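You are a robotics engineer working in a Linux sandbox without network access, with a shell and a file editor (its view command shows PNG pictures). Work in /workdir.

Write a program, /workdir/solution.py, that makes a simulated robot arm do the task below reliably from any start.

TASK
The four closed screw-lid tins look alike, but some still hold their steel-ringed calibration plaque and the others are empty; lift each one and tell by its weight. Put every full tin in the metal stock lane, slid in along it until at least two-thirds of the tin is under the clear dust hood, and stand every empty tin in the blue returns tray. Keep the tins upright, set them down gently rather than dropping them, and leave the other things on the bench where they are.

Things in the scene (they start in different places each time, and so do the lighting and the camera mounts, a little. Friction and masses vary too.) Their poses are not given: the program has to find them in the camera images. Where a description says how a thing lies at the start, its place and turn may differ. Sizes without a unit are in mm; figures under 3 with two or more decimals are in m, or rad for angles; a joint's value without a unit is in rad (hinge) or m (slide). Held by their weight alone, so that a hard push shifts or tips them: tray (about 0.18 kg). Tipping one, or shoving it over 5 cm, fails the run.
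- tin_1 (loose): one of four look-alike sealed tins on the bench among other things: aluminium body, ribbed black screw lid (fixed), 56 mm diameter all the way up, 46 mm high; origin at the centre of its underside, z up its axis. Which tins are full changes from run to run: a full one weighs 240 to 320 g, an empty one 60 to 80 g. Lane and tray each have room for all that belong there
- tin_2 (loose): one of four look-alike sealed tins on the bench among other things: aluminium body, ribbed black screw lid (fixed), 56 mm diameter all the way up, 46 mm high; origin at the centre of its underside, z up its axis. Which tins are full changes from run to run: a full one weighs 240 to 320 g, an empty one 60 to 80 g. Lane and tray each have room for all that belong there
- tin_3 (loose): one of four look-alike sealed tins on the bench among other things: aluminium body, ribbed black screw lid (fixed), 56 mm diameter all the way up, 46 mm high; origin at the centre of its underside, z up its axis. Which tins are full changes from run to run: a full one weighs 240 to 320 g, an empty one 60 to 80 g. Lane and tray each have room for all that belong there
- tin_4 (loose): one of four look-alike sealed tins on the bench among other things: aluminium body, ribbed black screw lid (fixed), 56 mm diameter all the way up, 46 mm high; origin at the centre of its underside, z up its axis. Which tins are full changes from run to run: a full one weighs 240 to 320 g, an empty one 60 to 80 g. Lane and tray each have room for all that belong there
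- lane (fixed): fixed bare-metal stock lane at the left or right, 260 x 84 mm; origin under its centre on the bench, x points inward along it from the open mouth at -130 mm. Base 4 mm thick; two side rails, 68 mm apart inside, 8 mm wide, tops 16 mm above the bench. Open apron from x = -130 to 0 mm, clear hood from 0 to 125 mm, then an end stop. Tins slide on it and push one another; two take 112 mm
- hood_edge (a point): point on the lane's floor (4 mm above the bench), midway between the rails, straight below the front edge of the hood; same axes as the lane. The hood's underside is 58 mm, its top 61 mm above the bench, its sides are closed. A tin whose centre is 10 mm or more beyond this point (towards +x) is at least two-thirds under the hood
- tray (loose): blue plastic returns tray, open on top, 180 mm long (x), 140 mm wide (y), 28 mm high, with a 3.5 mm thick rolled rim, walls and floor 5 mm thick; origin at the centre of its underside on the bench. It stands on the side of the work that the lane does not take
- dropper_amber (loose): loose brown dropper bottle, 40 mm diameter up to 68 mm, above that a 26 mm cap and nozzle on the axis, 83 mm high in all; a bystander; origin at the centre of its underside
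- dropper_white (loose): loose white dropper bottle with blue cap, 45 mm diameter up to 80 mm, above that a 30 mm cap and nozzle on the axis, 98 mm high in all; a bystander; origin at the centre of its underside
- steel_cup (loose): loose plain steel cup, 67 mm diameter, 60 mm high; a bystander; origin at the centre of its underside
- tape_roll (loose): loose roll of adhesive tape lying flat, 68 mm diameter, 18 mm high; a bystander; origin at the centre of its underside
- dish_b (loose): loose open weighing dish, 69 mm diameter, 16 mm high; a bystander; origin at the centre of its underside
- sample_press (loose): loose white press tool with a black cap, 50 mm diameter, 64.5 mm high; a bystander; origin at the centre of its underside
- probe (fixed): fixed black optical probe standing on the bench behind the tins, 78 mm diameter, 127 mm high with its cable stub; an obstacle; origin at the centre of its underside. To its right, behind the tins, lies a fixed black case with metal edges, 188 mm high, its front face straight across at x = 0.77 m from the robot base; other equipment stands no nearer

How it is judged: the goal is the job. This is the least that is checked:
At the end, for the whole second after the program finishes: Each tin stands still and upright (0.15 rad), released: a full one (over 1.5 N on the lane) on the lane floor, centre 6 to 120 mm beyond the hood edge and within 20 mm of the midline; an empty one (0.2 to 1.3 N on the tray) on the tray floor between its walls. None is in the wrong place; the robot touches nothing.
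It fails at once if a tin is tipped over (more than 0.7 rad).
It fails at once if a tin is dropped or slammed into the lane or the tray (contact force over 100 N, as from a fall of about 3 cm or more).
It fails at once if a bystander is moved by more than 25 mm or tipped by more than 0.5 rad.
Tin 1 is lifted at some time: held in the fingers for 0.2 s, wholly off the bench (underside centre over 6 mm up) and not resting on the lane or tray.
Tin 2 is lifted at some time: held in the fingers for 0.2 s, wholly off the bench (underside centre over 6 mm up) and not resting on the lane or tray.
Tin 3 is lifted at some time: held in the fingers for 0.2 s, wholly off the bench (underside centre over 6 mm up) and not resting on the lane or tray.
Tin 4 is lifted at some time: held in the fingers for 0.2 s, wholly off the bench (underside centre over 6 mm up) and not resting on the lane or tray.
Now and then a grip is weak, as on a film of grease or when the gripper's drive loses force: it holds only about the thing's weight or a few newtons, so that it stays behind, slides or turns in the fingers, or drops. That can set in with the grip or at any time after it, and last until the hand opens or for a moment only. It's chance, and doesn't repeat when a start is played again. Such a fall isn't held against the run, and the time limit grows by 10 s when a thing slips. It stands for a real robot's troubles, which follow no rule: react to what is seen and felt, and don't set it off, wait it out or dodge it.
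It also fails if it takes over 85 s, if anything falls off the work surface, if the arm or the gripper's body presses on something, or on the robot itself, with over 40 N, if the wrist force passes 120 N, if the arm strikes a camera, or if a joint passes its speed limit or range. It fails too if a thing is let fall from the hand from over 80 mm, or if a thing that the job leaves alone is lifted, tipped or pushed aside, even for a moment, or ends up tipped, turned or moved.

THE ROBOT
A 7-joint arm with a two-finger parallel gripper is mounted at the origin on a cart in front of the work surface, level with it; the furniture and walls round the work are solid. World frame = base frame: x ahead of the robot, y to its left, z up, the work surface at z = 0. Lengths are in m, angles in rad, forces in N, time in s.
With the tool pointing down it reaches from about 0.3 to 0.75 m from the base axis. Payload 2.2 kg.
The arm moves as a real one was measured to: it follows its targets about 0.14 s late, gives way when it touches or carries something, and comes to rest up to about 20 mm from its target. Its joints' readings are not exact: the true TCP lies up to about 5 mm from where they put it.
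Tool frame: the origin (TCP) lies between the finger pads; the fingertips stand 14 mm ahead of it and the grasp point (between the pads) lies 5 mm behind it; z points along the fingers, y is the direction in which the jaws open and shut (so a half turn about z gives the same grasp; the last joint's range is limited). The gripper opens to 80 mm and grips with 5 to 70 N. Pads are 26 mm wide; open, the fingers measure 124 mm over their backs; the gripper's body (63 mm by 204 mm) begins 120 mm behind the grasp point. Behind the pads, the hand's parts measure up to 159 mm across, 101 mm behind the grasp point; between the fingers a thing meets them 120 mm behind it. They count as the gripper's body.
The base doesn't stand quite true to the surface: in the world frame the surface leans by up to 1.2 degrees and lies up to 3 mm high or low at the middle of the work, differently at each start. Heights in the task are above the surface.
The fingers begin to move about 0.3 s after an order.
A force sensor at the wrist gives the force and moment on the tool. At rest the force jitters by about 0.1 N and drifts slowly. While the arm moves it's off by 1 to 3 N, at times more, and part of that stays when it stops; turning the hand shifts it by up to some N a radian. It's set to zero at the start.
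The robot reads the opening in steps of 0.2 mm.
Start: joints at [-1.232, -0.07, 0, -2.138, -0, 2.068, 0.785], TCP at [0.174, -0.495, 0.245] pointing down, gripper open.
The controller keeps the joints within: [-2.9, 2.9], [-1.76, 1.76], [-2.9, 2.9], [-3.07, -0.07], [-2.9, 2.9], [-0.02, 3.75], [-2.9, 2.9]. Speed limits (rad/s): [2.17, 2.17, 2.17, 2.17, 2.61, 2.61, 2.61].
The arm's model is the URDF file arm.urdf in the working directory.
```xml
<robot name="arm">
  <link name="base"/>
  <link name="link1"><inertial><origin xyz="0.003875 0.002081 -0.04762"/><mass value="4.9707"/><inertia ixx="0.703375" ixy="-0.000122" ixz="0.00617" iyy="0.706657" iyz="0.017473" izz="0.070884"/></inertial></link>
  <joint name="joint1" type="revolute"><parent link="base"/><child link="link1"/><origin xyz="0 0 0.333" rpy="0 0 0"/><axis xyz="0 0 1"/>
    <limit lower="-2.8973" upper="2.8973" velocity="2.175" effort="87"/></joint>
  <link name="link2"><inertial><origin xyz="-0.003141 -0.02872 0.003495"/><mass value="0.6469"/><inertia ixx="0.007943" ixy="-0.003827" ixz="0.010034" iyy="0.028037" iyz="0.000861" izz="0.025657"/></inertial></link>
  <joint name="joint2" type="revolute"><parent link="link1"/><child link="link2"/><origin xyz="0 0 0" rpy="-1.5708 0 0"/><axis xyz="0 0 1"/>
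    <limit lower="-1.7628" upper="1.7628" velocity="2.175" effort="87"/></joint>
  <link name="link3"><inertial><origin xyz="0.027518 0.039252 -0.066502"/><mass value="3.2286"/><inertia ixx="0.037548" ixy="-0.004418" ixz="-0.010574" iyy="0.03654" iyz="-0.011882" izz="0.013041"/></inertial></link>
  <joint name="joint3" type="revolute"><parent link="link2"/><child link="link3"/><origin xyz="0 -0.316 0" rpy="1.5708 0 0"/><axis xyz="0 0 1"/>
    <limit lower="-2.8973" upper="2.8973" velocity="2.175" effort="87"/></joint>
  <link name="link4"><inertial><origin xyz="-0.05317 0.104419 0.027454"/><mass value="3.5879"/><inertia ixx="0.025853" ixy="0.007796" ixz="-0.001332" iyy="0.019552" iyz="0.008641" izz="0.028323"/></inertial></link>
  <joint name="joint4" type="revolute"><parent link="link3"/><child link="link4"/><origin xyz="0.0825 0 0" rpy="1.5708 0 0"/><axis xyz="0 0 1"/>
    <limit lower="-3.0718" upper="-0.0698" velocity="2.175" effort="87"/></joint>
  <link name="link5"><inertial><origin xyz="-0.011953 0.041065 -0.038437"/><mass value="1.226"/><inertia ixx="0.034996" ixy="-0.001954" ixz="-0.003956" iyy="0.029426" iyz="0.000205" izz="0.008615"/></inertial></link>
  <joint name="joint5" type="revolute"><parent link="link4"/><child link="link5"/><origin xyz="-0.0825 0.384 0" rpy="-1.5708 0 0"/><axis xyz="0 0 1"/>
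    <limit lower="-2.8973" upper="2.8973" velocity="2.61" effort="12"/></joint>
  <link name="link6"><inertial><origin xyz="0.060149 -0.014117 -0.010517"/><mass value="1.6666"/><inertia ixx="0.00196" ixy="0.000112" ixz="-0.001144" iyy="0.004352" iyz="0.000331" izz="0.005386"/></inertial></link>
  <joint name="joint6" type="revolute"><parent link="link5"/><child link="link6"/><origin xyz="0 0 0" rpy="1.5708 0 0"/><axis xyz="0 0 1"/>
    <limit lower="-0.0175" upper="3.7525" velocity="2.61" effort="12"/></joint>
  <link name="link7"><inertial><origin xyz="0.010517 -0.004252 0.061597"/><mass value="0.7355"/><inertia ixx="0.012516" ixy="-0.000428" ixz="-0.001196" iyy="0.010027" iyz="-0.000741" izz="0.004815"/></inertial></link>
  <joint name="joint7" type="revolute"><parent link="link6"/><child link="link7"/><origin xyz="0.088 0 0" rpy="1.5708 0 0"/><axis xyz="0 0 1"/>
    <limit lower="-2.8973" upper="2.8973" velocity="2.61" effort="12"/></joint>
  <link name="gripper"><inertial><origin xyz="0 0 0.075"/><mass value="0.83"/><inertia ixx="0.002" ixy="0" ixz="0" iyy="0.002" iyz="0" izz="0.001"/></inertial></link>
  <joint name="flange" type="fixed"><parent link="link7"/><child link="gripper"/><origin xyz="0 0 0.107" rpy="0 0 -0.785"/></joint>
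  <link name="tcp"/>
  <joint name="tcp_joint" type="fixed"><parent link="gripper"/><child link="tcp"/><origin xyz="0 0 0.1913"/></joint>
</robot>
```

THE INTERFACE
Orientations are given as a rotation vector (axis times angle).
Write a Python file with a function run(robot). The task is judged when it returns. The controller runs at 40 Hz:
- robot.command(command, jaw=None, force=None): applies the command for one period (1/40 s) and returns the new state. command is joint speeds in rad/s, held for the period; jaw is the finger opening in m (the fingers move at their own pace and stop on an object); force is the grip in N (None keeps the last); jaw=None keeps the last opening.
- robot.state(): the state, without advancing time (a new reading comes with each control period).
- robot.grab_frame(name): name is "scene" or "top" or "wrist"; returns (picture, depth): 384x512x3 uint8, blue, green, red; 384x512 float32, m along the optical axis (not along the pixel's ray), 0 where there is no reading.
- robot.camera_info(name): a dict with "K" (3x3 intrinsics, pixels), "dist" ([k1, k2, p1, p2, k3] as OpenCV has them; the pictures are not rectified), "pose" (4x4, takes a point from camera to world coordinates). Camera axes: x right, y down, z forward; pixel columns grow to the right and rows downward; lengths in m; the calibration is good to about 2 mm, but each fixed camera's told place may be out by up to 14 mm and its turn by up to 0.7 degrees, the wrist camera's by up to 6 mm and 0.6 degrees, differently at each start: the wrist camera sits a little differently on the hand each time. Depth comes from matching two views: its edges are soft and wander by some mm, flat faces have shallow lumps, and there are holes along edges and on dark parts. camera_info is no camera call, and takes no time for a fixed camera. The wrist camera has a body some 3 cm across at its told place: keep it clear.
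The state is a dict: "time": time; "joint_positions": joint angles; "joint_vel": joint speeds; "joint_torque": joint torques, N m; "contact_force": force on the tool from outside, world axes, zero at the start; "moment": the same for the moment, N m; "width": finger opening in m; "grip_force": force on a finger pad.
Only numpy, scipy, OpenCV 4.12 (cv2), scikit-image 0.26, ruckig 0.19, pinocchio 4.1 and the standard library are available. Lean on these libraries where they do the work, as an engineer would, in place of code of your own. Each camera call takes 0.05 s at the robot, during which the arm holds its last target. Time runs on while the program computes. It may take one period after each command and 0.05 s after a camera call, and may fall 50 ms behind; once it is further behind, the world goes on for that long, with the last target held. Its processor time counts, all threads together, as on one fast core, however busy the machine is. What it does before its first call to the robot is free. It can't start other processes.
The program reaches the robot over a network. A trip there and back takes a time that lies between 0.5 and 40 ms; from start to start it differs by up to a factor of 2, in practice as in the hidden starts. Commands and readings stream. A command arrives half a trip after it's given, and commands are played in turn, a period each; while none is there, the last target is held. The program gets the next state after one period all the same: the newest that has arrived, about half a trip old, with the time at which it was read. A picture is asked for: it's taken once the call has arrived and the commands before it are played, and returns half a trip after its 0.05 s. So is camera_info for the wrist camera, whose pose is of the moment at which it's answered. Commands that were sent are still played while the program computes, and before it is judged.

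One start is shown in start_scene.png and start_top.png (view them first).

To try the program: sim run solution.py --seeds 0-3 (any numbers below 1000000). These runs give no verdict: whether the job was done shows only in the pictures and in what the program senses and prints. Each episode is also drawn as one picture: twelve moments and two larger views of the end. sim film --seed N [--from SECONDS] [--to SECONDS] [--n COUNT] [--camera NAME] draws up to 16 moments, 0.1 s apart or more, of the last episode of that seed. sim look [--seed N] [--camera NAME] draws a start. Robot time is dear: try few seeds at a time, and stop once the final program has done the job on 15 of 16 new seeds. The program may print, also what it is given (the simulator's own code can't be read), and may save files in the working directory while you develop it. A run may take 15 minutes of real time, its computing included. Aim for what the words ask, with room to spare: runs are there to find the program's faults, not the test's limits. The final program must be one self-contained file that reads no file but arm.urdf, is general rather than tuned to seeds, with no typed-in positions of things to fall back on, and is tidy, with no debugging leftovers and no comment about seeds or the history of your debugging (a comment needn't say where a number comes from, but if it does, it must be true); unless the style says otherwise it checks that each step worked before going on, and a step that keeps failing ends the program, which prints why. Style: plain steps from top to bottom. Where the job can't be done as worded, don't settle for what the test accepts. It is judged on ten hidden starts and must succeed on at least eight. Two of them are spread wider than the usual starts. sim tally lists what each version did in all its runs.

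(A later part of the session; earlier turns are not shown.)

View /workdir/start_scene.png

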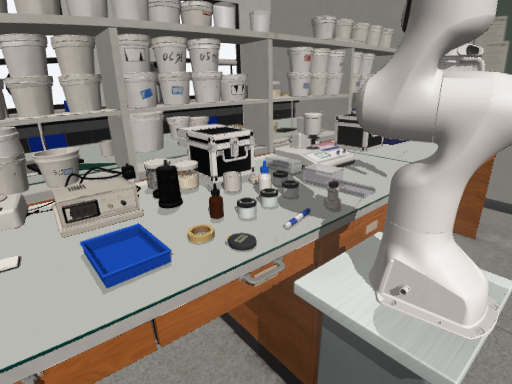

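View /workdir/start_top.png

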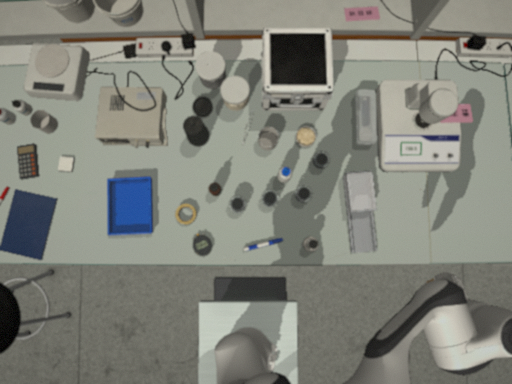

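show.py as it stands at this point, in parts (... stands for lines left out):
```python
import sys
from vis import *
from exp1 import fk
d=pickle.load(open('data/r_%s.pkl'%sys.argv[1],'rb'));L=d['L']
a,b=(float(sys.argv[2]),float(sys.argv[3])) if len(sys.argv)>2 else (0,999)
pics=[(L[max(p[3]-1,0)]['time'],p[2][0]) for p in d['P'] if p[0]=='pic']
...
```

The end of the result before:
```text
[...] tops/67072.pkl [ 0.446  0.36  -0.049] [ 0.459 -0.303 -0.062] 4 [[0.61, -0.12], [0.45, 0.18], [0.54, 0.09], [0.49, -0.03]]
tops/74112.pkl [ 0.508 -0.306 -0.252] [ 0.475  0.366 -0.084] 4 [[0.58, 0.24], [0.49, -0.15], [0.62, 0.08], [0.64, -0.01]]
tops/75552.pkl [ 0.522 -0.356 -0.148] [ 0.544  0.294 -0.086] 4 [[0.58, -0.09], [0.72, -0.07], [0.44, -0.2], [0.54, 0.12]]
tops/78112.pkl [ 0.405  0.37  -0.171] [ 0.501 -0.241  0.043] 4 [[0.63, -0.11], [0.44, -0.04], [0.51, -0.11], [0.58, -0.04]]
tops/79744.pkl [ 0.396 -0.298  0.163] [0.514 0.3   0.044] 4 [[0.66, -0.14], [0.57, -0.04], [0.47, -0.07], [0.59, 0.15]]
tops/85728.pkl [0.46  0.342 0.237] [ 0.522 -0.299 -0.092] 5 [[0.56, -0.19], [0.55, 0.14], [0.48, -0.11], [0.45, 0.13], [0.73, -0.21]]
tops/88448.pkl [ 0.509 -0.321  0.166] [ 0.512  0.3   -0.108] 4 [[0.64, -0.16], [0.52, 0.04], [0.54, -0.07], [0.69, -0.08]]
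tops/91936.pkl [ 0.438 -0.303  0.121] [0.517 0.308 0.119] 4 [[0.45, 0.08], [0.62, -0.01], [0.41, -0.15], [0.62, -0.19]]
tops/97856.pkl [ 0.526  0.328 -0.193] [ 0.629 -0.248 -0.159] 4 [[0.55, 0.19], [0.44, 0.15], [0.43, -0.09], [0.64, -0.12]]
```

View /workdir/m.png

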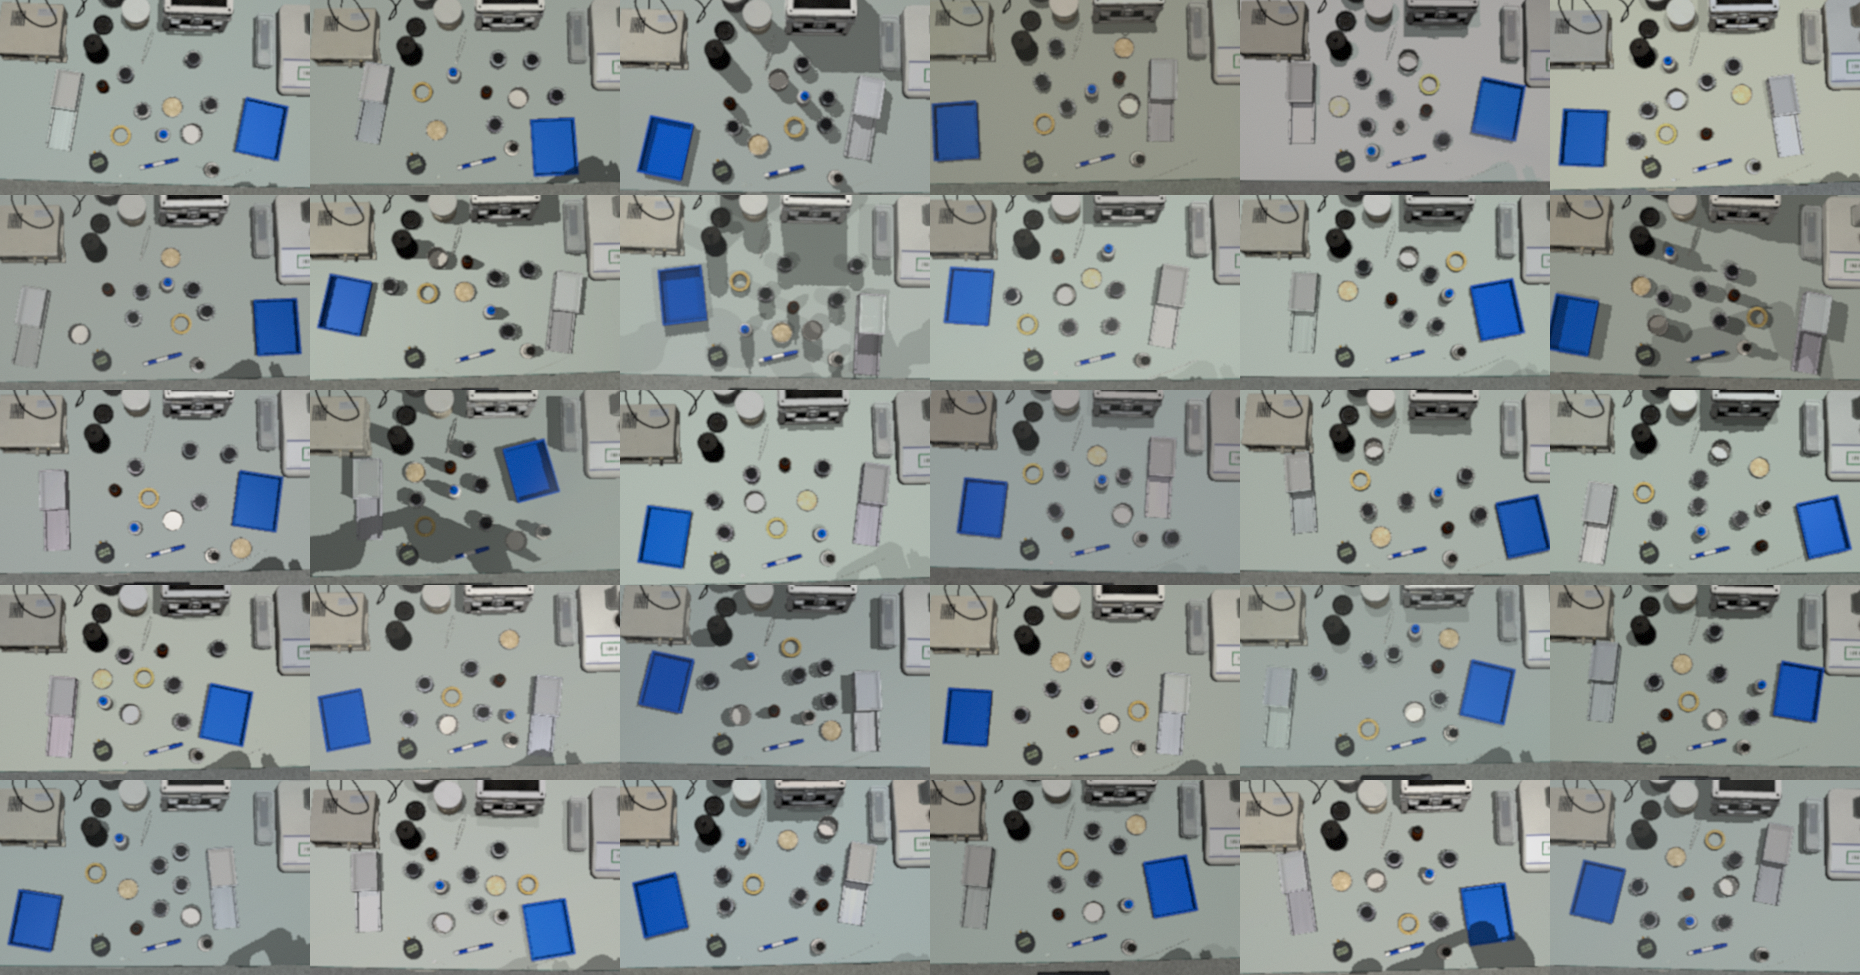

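```bash
cd /workdir; cat > ed1.py <<'E'
import re
s=open('solution.py').read()
def rep(a,b):
    global s
    assert s.count(a)==1,(s.count(a),a)
    s=s.replace(a,b)
def between(a,b,new):
    global s
    i=s.index(a);j=s.index(b,i) if b else len(s)
    s=s[:i]+new+s[j:]
rep('''FINGER_STEPS = [(0.0, 0.008), (0.010, 0.014), (0.022, 0.022), (0.038, 0.031), (0.066, 0.041)]
"""The wedge of a finger, as (distance from its tip, thickness from there on)."""
''','''FINGER_STEPS = [(0.0, 0.008), (0.010, 0.014), (0.022, 0.022),       # a finger's wedge, as (distance
                (0.038, 0.031), (0.066, 0.041)]                     # from the tip, thickness)
''')
rep("EMPTY_WEIGHT, FULL_WEIGHT = (0.25, 1.3), (1.8, 3.9)","EMPTY_WEIGHT, FULL_WEIGHT = (0.0, 1.3), (1.8, 4.2)      # N; readings in between are repeated")
rep("LANE_GOAL, LANE_ENOUGH = 0.021, 0.014","LANE_GOAL, LANE_ENOUGH = 0.022, 0.015   # two-thirds of a tin are under the hood from 0.010 on")
rep('''    full: bool | None = None            # None until it has been weighed
    stowed: bool = False
''','''    height: float = TIN_HEIGHT          # of its lid
    full: bool | None = None            # None until it has been weighed
''')
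rep('''@dataclass
class Frame''','''def along(start, end, bend, s):
    """The point at fraction s of a line whose first and second halves are bowed out by two offsets."""
    return start + s * (end - start) + 3 * s * (1 - s) * ((1 - s) * bend[0] + s * bend[1])


@dataclass
class Frame''')
rep("Moves the downward-pointing tool along straight lines.","Moves the downward-pointing tool along straight or gently bowed lines.")
between("    def plan(self","        request, profile",'''    def plan(self, p, yaw, bend, speed, accel):
        """Joint angles, one set per period, along the line to p and yaw."""
        line = along(self.p, p, bend, np.linspace(0, 1, 20)[:, None])
        length = np.linalg.norm(np.diff(line, axis=0), axis=1).sum()
        span = max(length / speed, abs(yaw - self.yaw) / 1.7, 1e-3)
''')
rep("self.solve(self.p + s * (p - self.p), self.yaw","self.solve(along(self.p, p, bend, s), self.yaw")
rep('''accel=1.8, until=None):
        """Go straight to p.''','''accel=1.8, bend=(0, 0), until=None):
        """Go to p.''')
rep("self.plan(p, yaw, speed, accel)","self.plan(p, yaw, bend, speed, accel)")
rep('''        view = View(picture, depth, self, self.arm.pose() @ self.mount)
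        return view
''','''        return View(picture, depth, self, self.arm.pose() @ self.mount)
''')
between("    trays = [blob","    return best_rectangle([view.hit_height(blob, TRAY",'''    trays = []
    for blob in blobs(blue, 1200):
        heights = view.height[blob & view.valid]
        if len(heights) and np.median(heights) < 0.012 and np.percentile(heights, 95) > 0.015:
            trays.append(blob)
''')
between("def depth_under_hood","# ------------------------------------------------------------------------",'''def depth_under_hood(view, lane):
    """How far beyond the hood's edge the hindmost tin stands; None if none shows through the hood.

    Through the hood a lid is a disc just a little darker than the ring around it.
    """
    roof = fill_holes(view.valid & (np.abs(view.height - HOOD_TOP) < 0.005), view)
    roof &= ~grow(~roof, 3)
    local = lane.to_local(view.hit_height(roof, LANE_FLOOR + TIN_HEIGHT))
    near = (np.abs(local[:, 1]) < 0.031) & (local[:, 0] < 0.065)
    local, value = local[near], view.value[roof][near].astype(float)
    best, depth = 0.015, None
    for x in np.arange(0.0, 0.040, 0.001):
        for y in np.arange(-0.006, 0.0061, 0.002):
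            radius = np.hypot(local[:, 0] - x, local[:, 1] - y)
            disc = value[(radius > LID_RADIUS - 0.004) & (radius < LID_RADIUS)]
            ring = value[(radius > LID_RADIUS) & (radius < LID_RADIUS + 0.004)]
            if min(len(disc), len(ring)) > 60 and 1 - disc.mean() / ring.mean() > best:
                best, depth = 1 - disc.mean() / ring.mean(), x
    return depth


''')
between("class Bench:","def hand_boxes",'''class Bench:
    """A height map of what stands on the bench. The tins move, so they are kept as a list instead."""
    CELL, CORNER, SHAPE = 0.004, np.array([0.2, -0.7]), (190, 350)
    THIN_WALL_HEIGHT = 0.065            # the top camera blurs the cup's wall down to a low ridge

    def __init__(self, sketch, tins=()):
        """Start from the top camera's points (x, y, height)."""
        self.tins = list(tins)
        self.xy = self.CORNER + (np.moveaxis(np.indices(self.SHAPE), 0, -1) + 0.5) * self.CELL
        height = self.rasterise(sketch[:, :2], sketch[:, 2])
        self.height = np.where(height > 0.010, np.maximum(height, self.THIN_WALL_HEIGHT), 0.0)
        self.slant = np.where(self.height > 0.12, 0.0, np.inf)      # the wrist sees tall things only in part
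        self.bench_points = np.empty((0, 3))
        self.plane = np.zeros(3)

    def cells(self, xy):
        cells = np.clip(np.floor((xy - self.CORNER) / self.CELL).astype(int), 0, np.array(self.SHAPE) - 1)
        return cells[..., 0], cells[..., 1]

    def rasterise(self, xy, height):
        """The highest point in each cell, leaving out the tins; -inf where there is no point."""
        grid = np.full(self.SHAPE, -np.inf)
        np.maximum.at(grid, self.cells(xy), height.astype(float))
        for tin in self.tins:
            grid[self.within(tin.xy, TIN_RADIUS + 0.010) & (grid < TIN_HEIGHT + 0.008)] = 0
        return grid

    def within(self, xy, radius):
        return (self.xy[..., 0] - xy[0]) ** 2 + (self.xy[..., 1] - xy[1]) ** 2 < radius ** 2

    def add_view(self, view):
        """Take in a wrist picture. Each cell keeps the view that is most nearly above it."""
        usable = view.valid & ~grow(view.fingers, 3)
        height = self.rasterise(view.points[usable][:, :2], view.height[usable])
        slant = np.linalg.norm(self.xy - view.eye[:2], axis=-1) / view.eye[2]
        better = np.isfinite(height) & (slant < self.slant)
        self.height[better], self.slant[better] = height[better], slant[better]
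        flat = (usable & (np.abs(view.height) < 0.002))[::9, ::9]
        self.bench_points = np.vstack([self.bench_points, view.points[::9, ::9][flat]])
        self.plane = fit_plane(self.bench_points, np.median(self.bench_points[:, 2]), (0.03, 0.006))

    def well_seen(self, xy):
        return np.mean(self.slant[self.within(xy, 0.085)] < 0.6) > 0.85

    def z(self, xy):
        return float(self.plane @ [xy[0], xy[1], 1.0])

    def obstacles(self, xy, radius, without=None):
        """Points (x, y, height) on the things within the radius of xy, leaving out one tin."""
        cells = (self.height > 0.009) & self.within(xy, radius)
        ring = np.column_stack([np.cos(np.arange(32) * np.pi / 16), np.sin(np.arange(32) * np.pi / 16)])
        points = [np.column_stack([self.xy[cells], self.height[cells]])]
        for tin in self.tins:
            if tin is not without and distance(tin.xy, xy) < radius + TIN_RADIUS:
                outline = tin.xy + TIN_RADIUS * np.vstack([ring, ring[::4] / 2])
                points.append(np.column_stack([outline, np.full(len(outline), tin.height)]))
        return np.vstack(points)

    def low_route(self, start, end, held):
        """The bend that carries a tin from start to end lowest and over the fewest things."""
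        points = self.obstacles((start + end) / 2, 0.6, without=held)
        grid = np.zeros(self.SHAPE, np.float32)
        np.maximum.at(grid, self.cells(points[:, :2]), points[:, 2].astype(np.float32))
        under_tin, under_fingers = (
            cv2.dilate(grid, cv2.getStructuringElement(cv2.MORPH_ELLIPSE, (size, size))) for size in (23, 31))
        sideways = rot2(np.pi / 2) @ (end - start)
        routes = []
        for shares in np.mgrid[-0.6:0.61:0.1, -0.6:0.61:0.1].reshape(2, -1).T:
            bend = np.outer(shares, sideways)
            line = along(start, end, bend, np.linspace(0, 1, 50)[:, None])
            if line[:, 0].min() < min(start[0], end[0], 0.37) - 1e-6 or \\
                    np.hypot(*line.T).max() > max(np.hypot(*start), np.hypot(*end), 0.70) + 1e-6:
                continue
            steps, cells = np.linalg.norm(np.diff(line, axis=0), axis=1), self.cells(line)
            highest = max(under_tin[cells].max(), under_fingers[cells].max() - 0.020)
            routes.append((steps @ (1 + 30 * under_tin[cells][1:]) + 5 * highest, bend))
        return min(routes, key=lambda route: route[0])[1]


''')
between("def yaw_choices","# ------------------------------------------------------------------------",'')
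between("    def travel(","    def lower(",'''    def travel(self, xy, yaw, height, held=None):
        """Go up, across and down to bring the TCP to a height over xy, passing over what is in the way."""
        arm, bench = self.arm, self.bench
        start, length = arm.p[:2], distance(arm.p, xy)
        bend = bench.low_route(start, xy, held) if held else np.zeros((2, 2))
        boxes = hand_boxes(max(arm.width, arm.jaw), holding=held is not None)
        points = bench.obstacles((start + xy) / 2, 0.7 * length + 0.16, without=held)
        cruise = 0.0
        for s in np.linspace(0, 1, int(length / 0.012 + abs(yaw - arm.yaw) / 0.2) + 2):
            hand = Frame(along(start, xy, bend, s), arm.yaw + s * (yaw - arm.yaw))
            near = points[np.abs(points[:, :2] - hand.xy).max(1) < 0.145]
            needed = np.max(near[:, 2] - boxes[:, 5:6], where=gaps(boxes, hand, near) < 0.013, initial=0.04)
            cruise = max(cruise, needed + (0.022 if held else 0.018))
        pace = dict(speed=0.35, accel=1.2, until=self.dropped) if held else {}
        stopped = arm.p[2] < bench.z(start) + cruise - 0.002 and arm.move_z(bench.z(start) + cruise, **pace)
        if stopped or arm.move([*xy, bench.z(xy) + max(cruise, height)], yaw,
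                               bend=np.pad(bend, ((0, 0), (0, 1))), **pace):
            held.xy = arm.p[:2]
            raise Mishap("the tin fell out of the hand")
        if held:
            held.xy = xy
        if cruise > height + 0.002:
            self.lower(bench.z(xy) + height)

''')
between("    def survey(","    # ------------------------------------------------------------------ picking",'''    def survey(self):
        """Find the tray, the lane and the tins, and map everything else."""
        for _ in range(TRIES):
            top = self.top.view(self.top.told_pose)
            tray, lane, lids = find_tray(top, 0.025), find_lane(top, 0.009, 0.022), find_rough_lids(top)[:4]
            if tray and lane and len(lids) >= 2:
                break
        else:
            raise Failure("the top camera doesn't show the tray, the lane and the tins")
        off_arm = np.linalg.norm(top.points[..., :2] - self.arm.p[:2], axis=-1) > 0.14
        usable = top.valid & off_arm & (top.points[..., 0] > 0.28)
        sketch = np.column_stack([top.points[usable][:, :2], top.height[usable]])
        self.bench = Bench(sketch)

        nearer, farther = np.array_split(sorted(lids, key=lambda xy: xy[0]), 2)
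        stops = [(tray.xy, self.survey_tray, tray), (lane.xy, self.survey_lane, lane),
                 (nearer.mean(0), self.survey_tins, nearer.mean(0)),
                 (farther.mean(0), self.survey_tins, farther.mean(0))]
        views = [look(at) for _, look, at in sorted(stops, key=lambda stop: stop[0][1])]

        # The tray and the lane, seen by both cameras, tie the top camera's sketch to the arm.
        rough, exact = (Frame((a.xy + b.xy) / 2, np.arctan2(*(a.xy - b.xy)[::-1]))
                        for a, b in ((tray, lane), (self.tray, self.lane)))
        sketch[:, :2] = exact.to_world(rough.to_local(sketch))
        places = distinct_lids(views)
        for xy in exact.to_world(rough.to_local(lids)):
            if len(places) < 4 and all(distance(xy, place) > 0.04 for place in places):
                views.append(self.survey_tins(xy))
                places = distinct_lids(views)
        if len(places) != 4:
            raise Failure(f"{len(places)} tins are in sight instead of four")

        self.bench = Bench(sketch, [Tin(f"tin {letter}", xy) for letter, xy in zip("ABCD", places)])
        for view in views:
            self.bench.add_view(view)
        for xy in places:
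            if not self.bench.well_seen(xy):
                self.bench.add_view(self.survey_tins(xy))
        self.say("found the tray, the lane and four tins")

    def survey_tray(self, rough):
        for height in (0.25, 0.29, 0.33):
            view = self.look_down_on(rough.xy, height, rough.yaw)
            self.tray = find_tray(view, 0.008)
            if self.tray:
                return view
        raise Failure("the wrist camera doesn't find the tray")

    def survey_lane(self, rough):
        for height in (0.21, 0.25, 0.29):
            view = self.look_down_on(rough.to_world([0.04, 0]), height, rough.yaw)
            lane = find_lane(view, 0.005, 0.010)
            self.lane = lane and refine_lane(view, lane, refit_yaw=True)
            if self.lane:
                return view
        raise Failure("the wrist camera doesn't find the lane")

    def survey_tins(self, xy):
        return self.look_down_on(xy, 0.27)

    def find_again(self, tin):
        """Look for a tin that has left the hand, first where it was last known and then all round."""
        for shift in ((0, 0), (-0.1, 0), (0.1, 0), (0, 0.2), (0, -0.2)):
            view = self.look_down_on(np.maximum(tin.xy + shift, [0.36, -0.5]), 0.26)
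            self.tray = find_tray(view, 0.005) or self.tray
            lids = find_lids(view)
            for other in self.bench.tins:
                lid = nearest_lid([lid for lid in lids if abs(lid.height - other.height) < 0.02], other.xy, 0.03)
                if lid and other is not tin:
                    other.xy = lid.centre[:2]
                    lids.remove(lid)
            lid = nearest_lid(lids, tin.xy, 0.4)
            if lid:
                return lid
        raise Failure(f"{tin.name} is nowhere to be seen standing upright")

    def held_lid(self, view):
        """The lid of the tin in the hand."""
        lid = nearest_lid(find_lids(view), self.arm.tcp, 0.025)
        if not lid or self.dropped():
            raise Mishap("the tin is not in the hand")
        return lid

    def dropped(self):
        return self.arm.width < 2 * TIN_RADIUS - 0.012

''')
rep('''def nearest_lid(''','''def distinct_lids(views):
    """Where lids stand at a tin's height, each taken from the view most nearly above it."""
    seen = [(distance(lid.centre, view.eye), lid.centre[:2]) for view in views for lid in find_lids(view)
            if abs(lid.height - TIN_HEIGHT) < 0.005]
    places = []
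    for _, xy in sorted(seen, key=lambda item: item[0]):
        if all(distance(xy, place) > 0.04 for place in places):
            places.append(xy)
    return places


def nearest_lid(''')
between("    def best_grasp(","    def tray_slot(",'''    def best_grasp(self, tin):
        """The grasp that leaves the most room round the hand: (score, yaw, opening)."""
        points = self.bench.obstacles(tin.xy, 0.17, without=tin)
        yaws = np.arctan2(tin.xy[1], tin.xy[0]) + np.arange(-1.8, 3.41, 0.2)     # the last joint's range
        grasps = []
        for opening, cost in ((JAW_PICK, 0.0), (JAW_TIGHT, 0.005)):
            boxes = hand_boxes(opening, holding=False)
            for yaw in yaws:
                room = clearance(boxes, Frame(tin.xy, yaw), tin.height - GRIP_DEPTH, points)
                grasps.append((min(room, 0.018) + 0.05 * room - cost - 0.002 * abs(yaw), yaw, opening))
        return max(grasps)

    def pick(self, tin):
        """Grip the tin. Returns the vertical force on the tool before it takes the weight."""
        arm = self.arm
        score, yaw, arm.jaw = self.best_grasp(tin)
        self.say(f"DBG grasp {tin.xy.round(3)} score {score*1000:.1f} yaw {yaw:.2f} jaw {arm.jaw}")
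        if score < -0.010:
            raise Failure(f"there is no room for the fingers round {tin.name}")
        self.travel(tin.xy, yaw, tin.height + 0.060)
        arm.set_jaw(arm.jaw)
        lid = nearest_lid(find_lids(self.wrist.look()), tin.xy, 0.03)
        if not lid:
            raise Mishap("the tin is not where it was expected")
        grasp = lid.centre - GRIP_DEPTH * lid.normal
        tin.xy = grasp[:2]
        if distance(arm.p, grasp) > 0.005:
            arm.move([*tin.xy, arm.p[2]])
        free = arm.force[2]
        if arm.move(grasp, speed=0.15, accel=0.8, until=lambda: arm.force[2] - free > 5):
            raise Mishap("a finger met something on its way down")
        arm.settle()
        arm.jaw = 0.0
        unloaded = arm.rest(0.3)[2]
        for _ in range(round(1.0 / DT)):
            if self.dropped() or arm.state["grip_force"] > 0.9 * GRIP_FORCE:
                break
            arm.rest(DT)
        if self.dropped() or arm.width > 2 * TIN_RADIUS + 0.005 or arm.state["grip_force"] < 0.5 * GRIP_FORCE:
            raise Mishap(f"the grip is {arm.width * 1000:.0f} mm wide and {arm.state['grip_force']:.0f} N strong")
        arm.stop_here()
        return unloaded

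    def weigh(self, tin, unloaded):
        """Lift the tin clear, weigh it, and see that it hangs free and firm."""
        arm = self.arm
        arm.move_z(arm.p[2] + 0.020, speed=0.15, accel=0.8)
        arm.settle(within=0.004)
        for _ in range(3):
            arm.rest(0.1)
            weight = unloaded - arm.rest(0.4)[2]
            lid = self.held_lid(self.wrist.look())
            slid = arm.tcp[2] + GRIP_DEPTH - lid.centre[2]
            self.say(f"DBG {weight:.2f} N base {unloaded:.2f} slid {slid*1000:.1f} h {lid.height*1000:.1f} tilt {lid.tilt:.2f} w {arm.width:.4f}")
            if slid > 0.005 or lid.height < tin.height + 0.010:
                raise Mishap(f"the tin slid {slid * 1000:.0f} mm in the fingers")
            if arm.state["grip_force"] < 0.5 * GRIP_FORCE:
                raise Mishap("the grip has gone weak")
            for full, (least, most) in ((False, EMPTY_WEIGHT), (True, FULL_WEIGHT)):
                if least < weight < most:
                    tin.full = full
                    self.say(f"{tin.name} weighs {weight:.2f} N: {'full' if full else 'empty'}")
                    return
        raise Mishap(f"{weight:.2f} N is the weight of neither a full nor an empty tin")

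    # ------------------------------------------------------------------ setting down

    def feel_down(self, goal, tin):
        """Lower the held tin, slowly for the last part, until something takes its weight."""
        arm = self.arm
        touch = arm.rest(0.1)[2] + (2.0 if tin.full is False else 4.0)
        if arm.p[2] > goal[2] + 0.006 and arm.move(goal + [0, 0, 0.005], speed=0.07, accel=0.4,
                                                  until=lambda: self.dropped() or arm.force[2] > touch + 1):
            return
        arm.move(goal - [0, 0, 0.006], speed=0.015, accel=0.2, until=lambda: self.dropped() or arm.force[2] > touch)

    def set_down(self, tin, xy, floor, view):
        """Stand the held tin at xy on a floor of the given height. False if it lands on something else."""
        arm = self.arm
        lid = self.held_lid(view)
        middle = lid.centre - TIN_HEIGHT / 2 * lid.normal
        lowest = lid.centre[2] - TIN_HEIGHT * lid.normal[2] - TIN_RADIUS * np.sin(lid.tilt)
        goal = arm.tcp + [*(xy - middle[:2]), view.bench_z(xy) + floor - lowest]
        self.say(f"DBG shift {((goal-arm.tcp)*1000).round(1)} inhand {((lid.centre-arm.tcp)*1000).round(1)} tilt {lid.tilt:.2f}")
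        tin.xy = xy
        if distance(arm.p, goal) > 0.003:
            arm.move([*goal[:2], arm.p[2]])
            arm.settle()
        self.feel_down(goal, tin)
        self.say(f"DBG touch err {((arm.tcp-goal)*1000).round(1)} F {arm.force[2]:.1f}")
        if arm.tcp[2] > goal[2] + 0.005 and self.held_lid(self.wrist.look()).height > floor + TIN_HEIGHT + 0.005:
            arm.move_z(arm.p[2] + 0.015, speed=0.15)
            return False
        arm.set_jaw(JAW_RELEASE)
        return True

''')
rep("JAW_PICK, JAW_RELEASE, JAW_PUSH = 0.076, 0.065, 0.012","JAW_PICK, JAW_TIGHT, JAW_RELEASE, JAW_PUSH = 0.076, 0.067, 0.065, 0.012")
between("    def put_in_tray(","    def stands_in_tray(",'''    def put_in_tray(self, tin):
        xy, yaw = self.tray_slot(tin)
        self.travel(xy, yaw, TRAY_RIM + 0.014 + TIN_HEIGHT - GRIP_DEPTH, held=tin)
        for _ in range(3):
            if self.set_down(tin, xy, TRAY_FLOOR, self.wrist.look()):
                return
        raise Failure("something in the tray is in the way")

    def put_on_lane(self, tin):
        self.travel(self.lane.to_world([LANE_SET_DOWN, 0]), self.lane.yaw,
                    RAIL_TOP + 0.016 + TIN_HEIGHT - GRIP_DEPTH, held=tin)
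        for _ in range(3):
            view = self.wrist.look()
            lane = refine_lane(view, self.lane)
            self.say(f"DBG lane moved {lane and (1000*self.lane.to_local(lane.xy)).round(1)}")
            self.lane = lane or self.lane
            if self.set_down(tin, self.lane.to_world([LANE_SET_DOWN, 0]), LANE_FLOOR, view):
                return
        raise Failure("the tin doesn't go down between the rails")

    def put_back(self, tin):
        """After a mishap: if the tin is still between the fingers, set it down on the spot. Then open."""
        arm = self.arm
        if arm.jaw == 0 and not self.dropped():
            floor = self.bench.z(arm.p) + tin.height - TIN_HEIGHT
            if arm.p[2] > floor + TIN_HEIGHT - GRIP_DEPTH + 0.004:
                self.feel_down(np.array([*arm.p[:2], floor + TIN_HEIGHT - GRIP_DEPTH]), tin)
        arm.set_jaw(max(arm.jaw, JAW_RELEASE))

    def rise_and_look(self, tin):
        """Lift the open hand clear and see where the tin stands."""
        arm = self.arm
        arm.move_z(max(arm.p[2], self.bench.z(arm.p) + tin.height + 0.055), speed=0.3, accel=1.5)
        lids = [lid for lid in find_lids(self.wrist.look())
                if all(distance(lid.centre, other.xy) > 0.02 for other in self.bench.tins if other is not tin)]
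        lid = nearest_lid(lids, tin.xy, 0.04) or self.find_again(tin)
        tin.xy, tin.height = lid.centre[:2], lid.height
        return lid

''')
rep("return TIN_RADIUS - APRON_LENGTH < x < 0 and","return -0.080 < x < 0 and")
rep("LANE_FLOOR, RAIL_TOP, APRON_LENGTH = 0.004, 0.016, 0.130","LANE_FLOOR, RAIL_TOP = 0.004, 0.016")
between("    def push_in(","    def run(self)",'''    def push(self, tin, depth):
        """Slide the tin to a depth beyond the hood's edge with the side of the nearly closed fingers."""
        arm, lane = self.arm, self.lane
        reach = TIN_RADIUS + PAD_HALF_WIDTH
        start = lane.to_world([lane.to_local(tin.xy)[0] - reach - 0.010, 0])
        end = lane.to_world([depth - reach, 0])
        level = LANE_FLOOR + 0.012 + TIP
        arm.jaw = JAW_PUSH
        self.travel(start, lane.yaw, 0.085)
        arm.set_jaw(JAW_PUSH)
        self.lower(self.bench.z(start) + level, speed=0.15)
        arm.settle()
        free = arm.rest(0.1)
        jammed = arm.move([*end, self.bench.z(end) + level], speed=0.07, accel=0.3,
                          until=lambda: np.linalg.norm(arm.force - free) > 15)
        arm.settle(within=0.001)
        reached = lane.to_local(arm.tcp)[0] + reach
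        self.say(f"DBG pushed to {reached*1000:.1f} jam {jammed} F {(arm.force-free).round(1)}")
        tin.xy = lane.to_world([reached, 0])
        arm.move(arm.p - [*rot2(lane.yaw) @ [0.014, 0], 0])
        arm.jaw = JAW_RELEASE
        arm.move_z(self.bench.z(end) + 0.11)
        return reached

    def push_under_hood(self, tin):
        """Push until the tin is seen to stand far enough under the hood."""
        goal = LANE_GOAL
        for _ in range(3):
            reached = self.push(tin, goal)
            view = self.wrist.look()
            self.lane = refine_lane(view, self.lane) or self.lane
            left_behind = nearest_lid(find_lids(view), self.lane.to_world([-0.050, 0]), 0.04)
            seen = self.lane.to_local(left_behind.centre)[0] if left_behind else depth_under_hood(view, self.lane)
            depth = reached if seen is None else seen
            tin.xy = self.lane.to_world([depth, 0])
            self.say(f"{tin.name} stands {depth * 1000:.0f} mm beyond the hood's edge, "
                     f"{'by the fingers alone' if seen is None else 'by sight'}")
            if depth >= LANE_ENOUGH:
                return
            goal += 0.003
        raise Failure(f"{tin.name} doesn't go far enough under the hood")

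    # ------------------------------------------------------------------ one tin, and all of them

    def stow(self, tin):
        """Take one tin to where it belongs. After a mishap, find it again and go on from there."""
        for _ in range(TRIES):
            try:
                unloaded = self.pick(tin)
                self.weigh(tin, unloaded)
                if tin.full:
                    self.put_on_lane(tin)
                else:
                    self.put_in_tray(tin)
            except Mishap as mishap:
                self.say(f"{tin.name}: {mishap}")
                self.put_back(tin)
            lid = self.rise_and_look(tin)
            self.say(f"DBG lid h {lid.height*1000:.1f} tilt {lid.tilt:.2f} tray {(self.tray.to_local(lid.centre)*1000).round(1)} lane {(self.lane.to_local(lid.centre)*1000).round(1)}")
            if tin.full is False and self.stands_in_tray(lid):
                self.say(f"{tin.name} stands in the tray")
                return
            if tin.full and self.stands_on_lane(lid):
                self.push_under_hood(tin)
                return
        raise Failure(f"{tin.name} is not in its place after {TRIES} tries")

''')
rep('''        self.bench = Bench()
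        self.lane = self.tray = None''','''        self.bench = self.lane = self.tray = None''')
open('solution.py','w').write(s)
E
python3 ed1.py; cat > rp.py <<'E'
import pickle,time,numpy as np,solution as S
from exp1 import fk
class R:
    def __init__(s,ci):s.ci=ci
    def camera_info(s,n):return s.ci
def load(name):
    d=pickle.load(open('data/r_%s.pkl'%name,'rb'));L=d['L']
    cam=S.Camera(R([p[2] for p in d['P'] if p[0]=='info' and p[1]=='wrist'][0]),'wrist')
    V={}
    for p in d['P']:
        if p[0]=='pic' and p[1]=='wrist' and p[3]>0:
            l=L[min(p[3],len(L)-1)];V[round(L[p[3]-1]['time'],1)]=S.View(*p[2],cam,fk(l['joint_positions'])@d['mount'])
    return d,V
E
python3 -c "
from rp import *
d,V=load('02496');lane=S.Frame(*d['lane'])
for t,v in V.items():
    l=S.refine_lane(v,lane)
    if l: t0=time.time();print(t,S.depth_under_hood(v,l),lane.to_local(l.xy),time.time()-t0)
"
```

```text
1.6 None [ 0.00124564 -0.00043679] 0.026477575302124023
2.8 None [0.00141124 0.00263583] 0.01451563835144043
4.1 None [0.00518234 0.00445907] 0.01743602752685547
12.8 None [1.81277097e-04 1.40095661e-05] 0.07005906105041504
15.7 None [7.85145083e-04 2.54426759e-05] 0.050826072692871094
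20.2 0.021 [ 7.34266437e-04 -3.75763044e-05] 0.04274630546569824
27.4 0.021 [-1.31087799e-06 -8.14316768e-11] 0.06300544738769531
30.3 0.021 [ 8.25526010e-04 -9.52753564e-06] 0.03220939636230469
34.8 0.02 [8.17890276e-04 1.42585892e-05] 0.04748344421386719
47.1 0.021 [0.00094306 0.00213211] 0.031143665313720703
```

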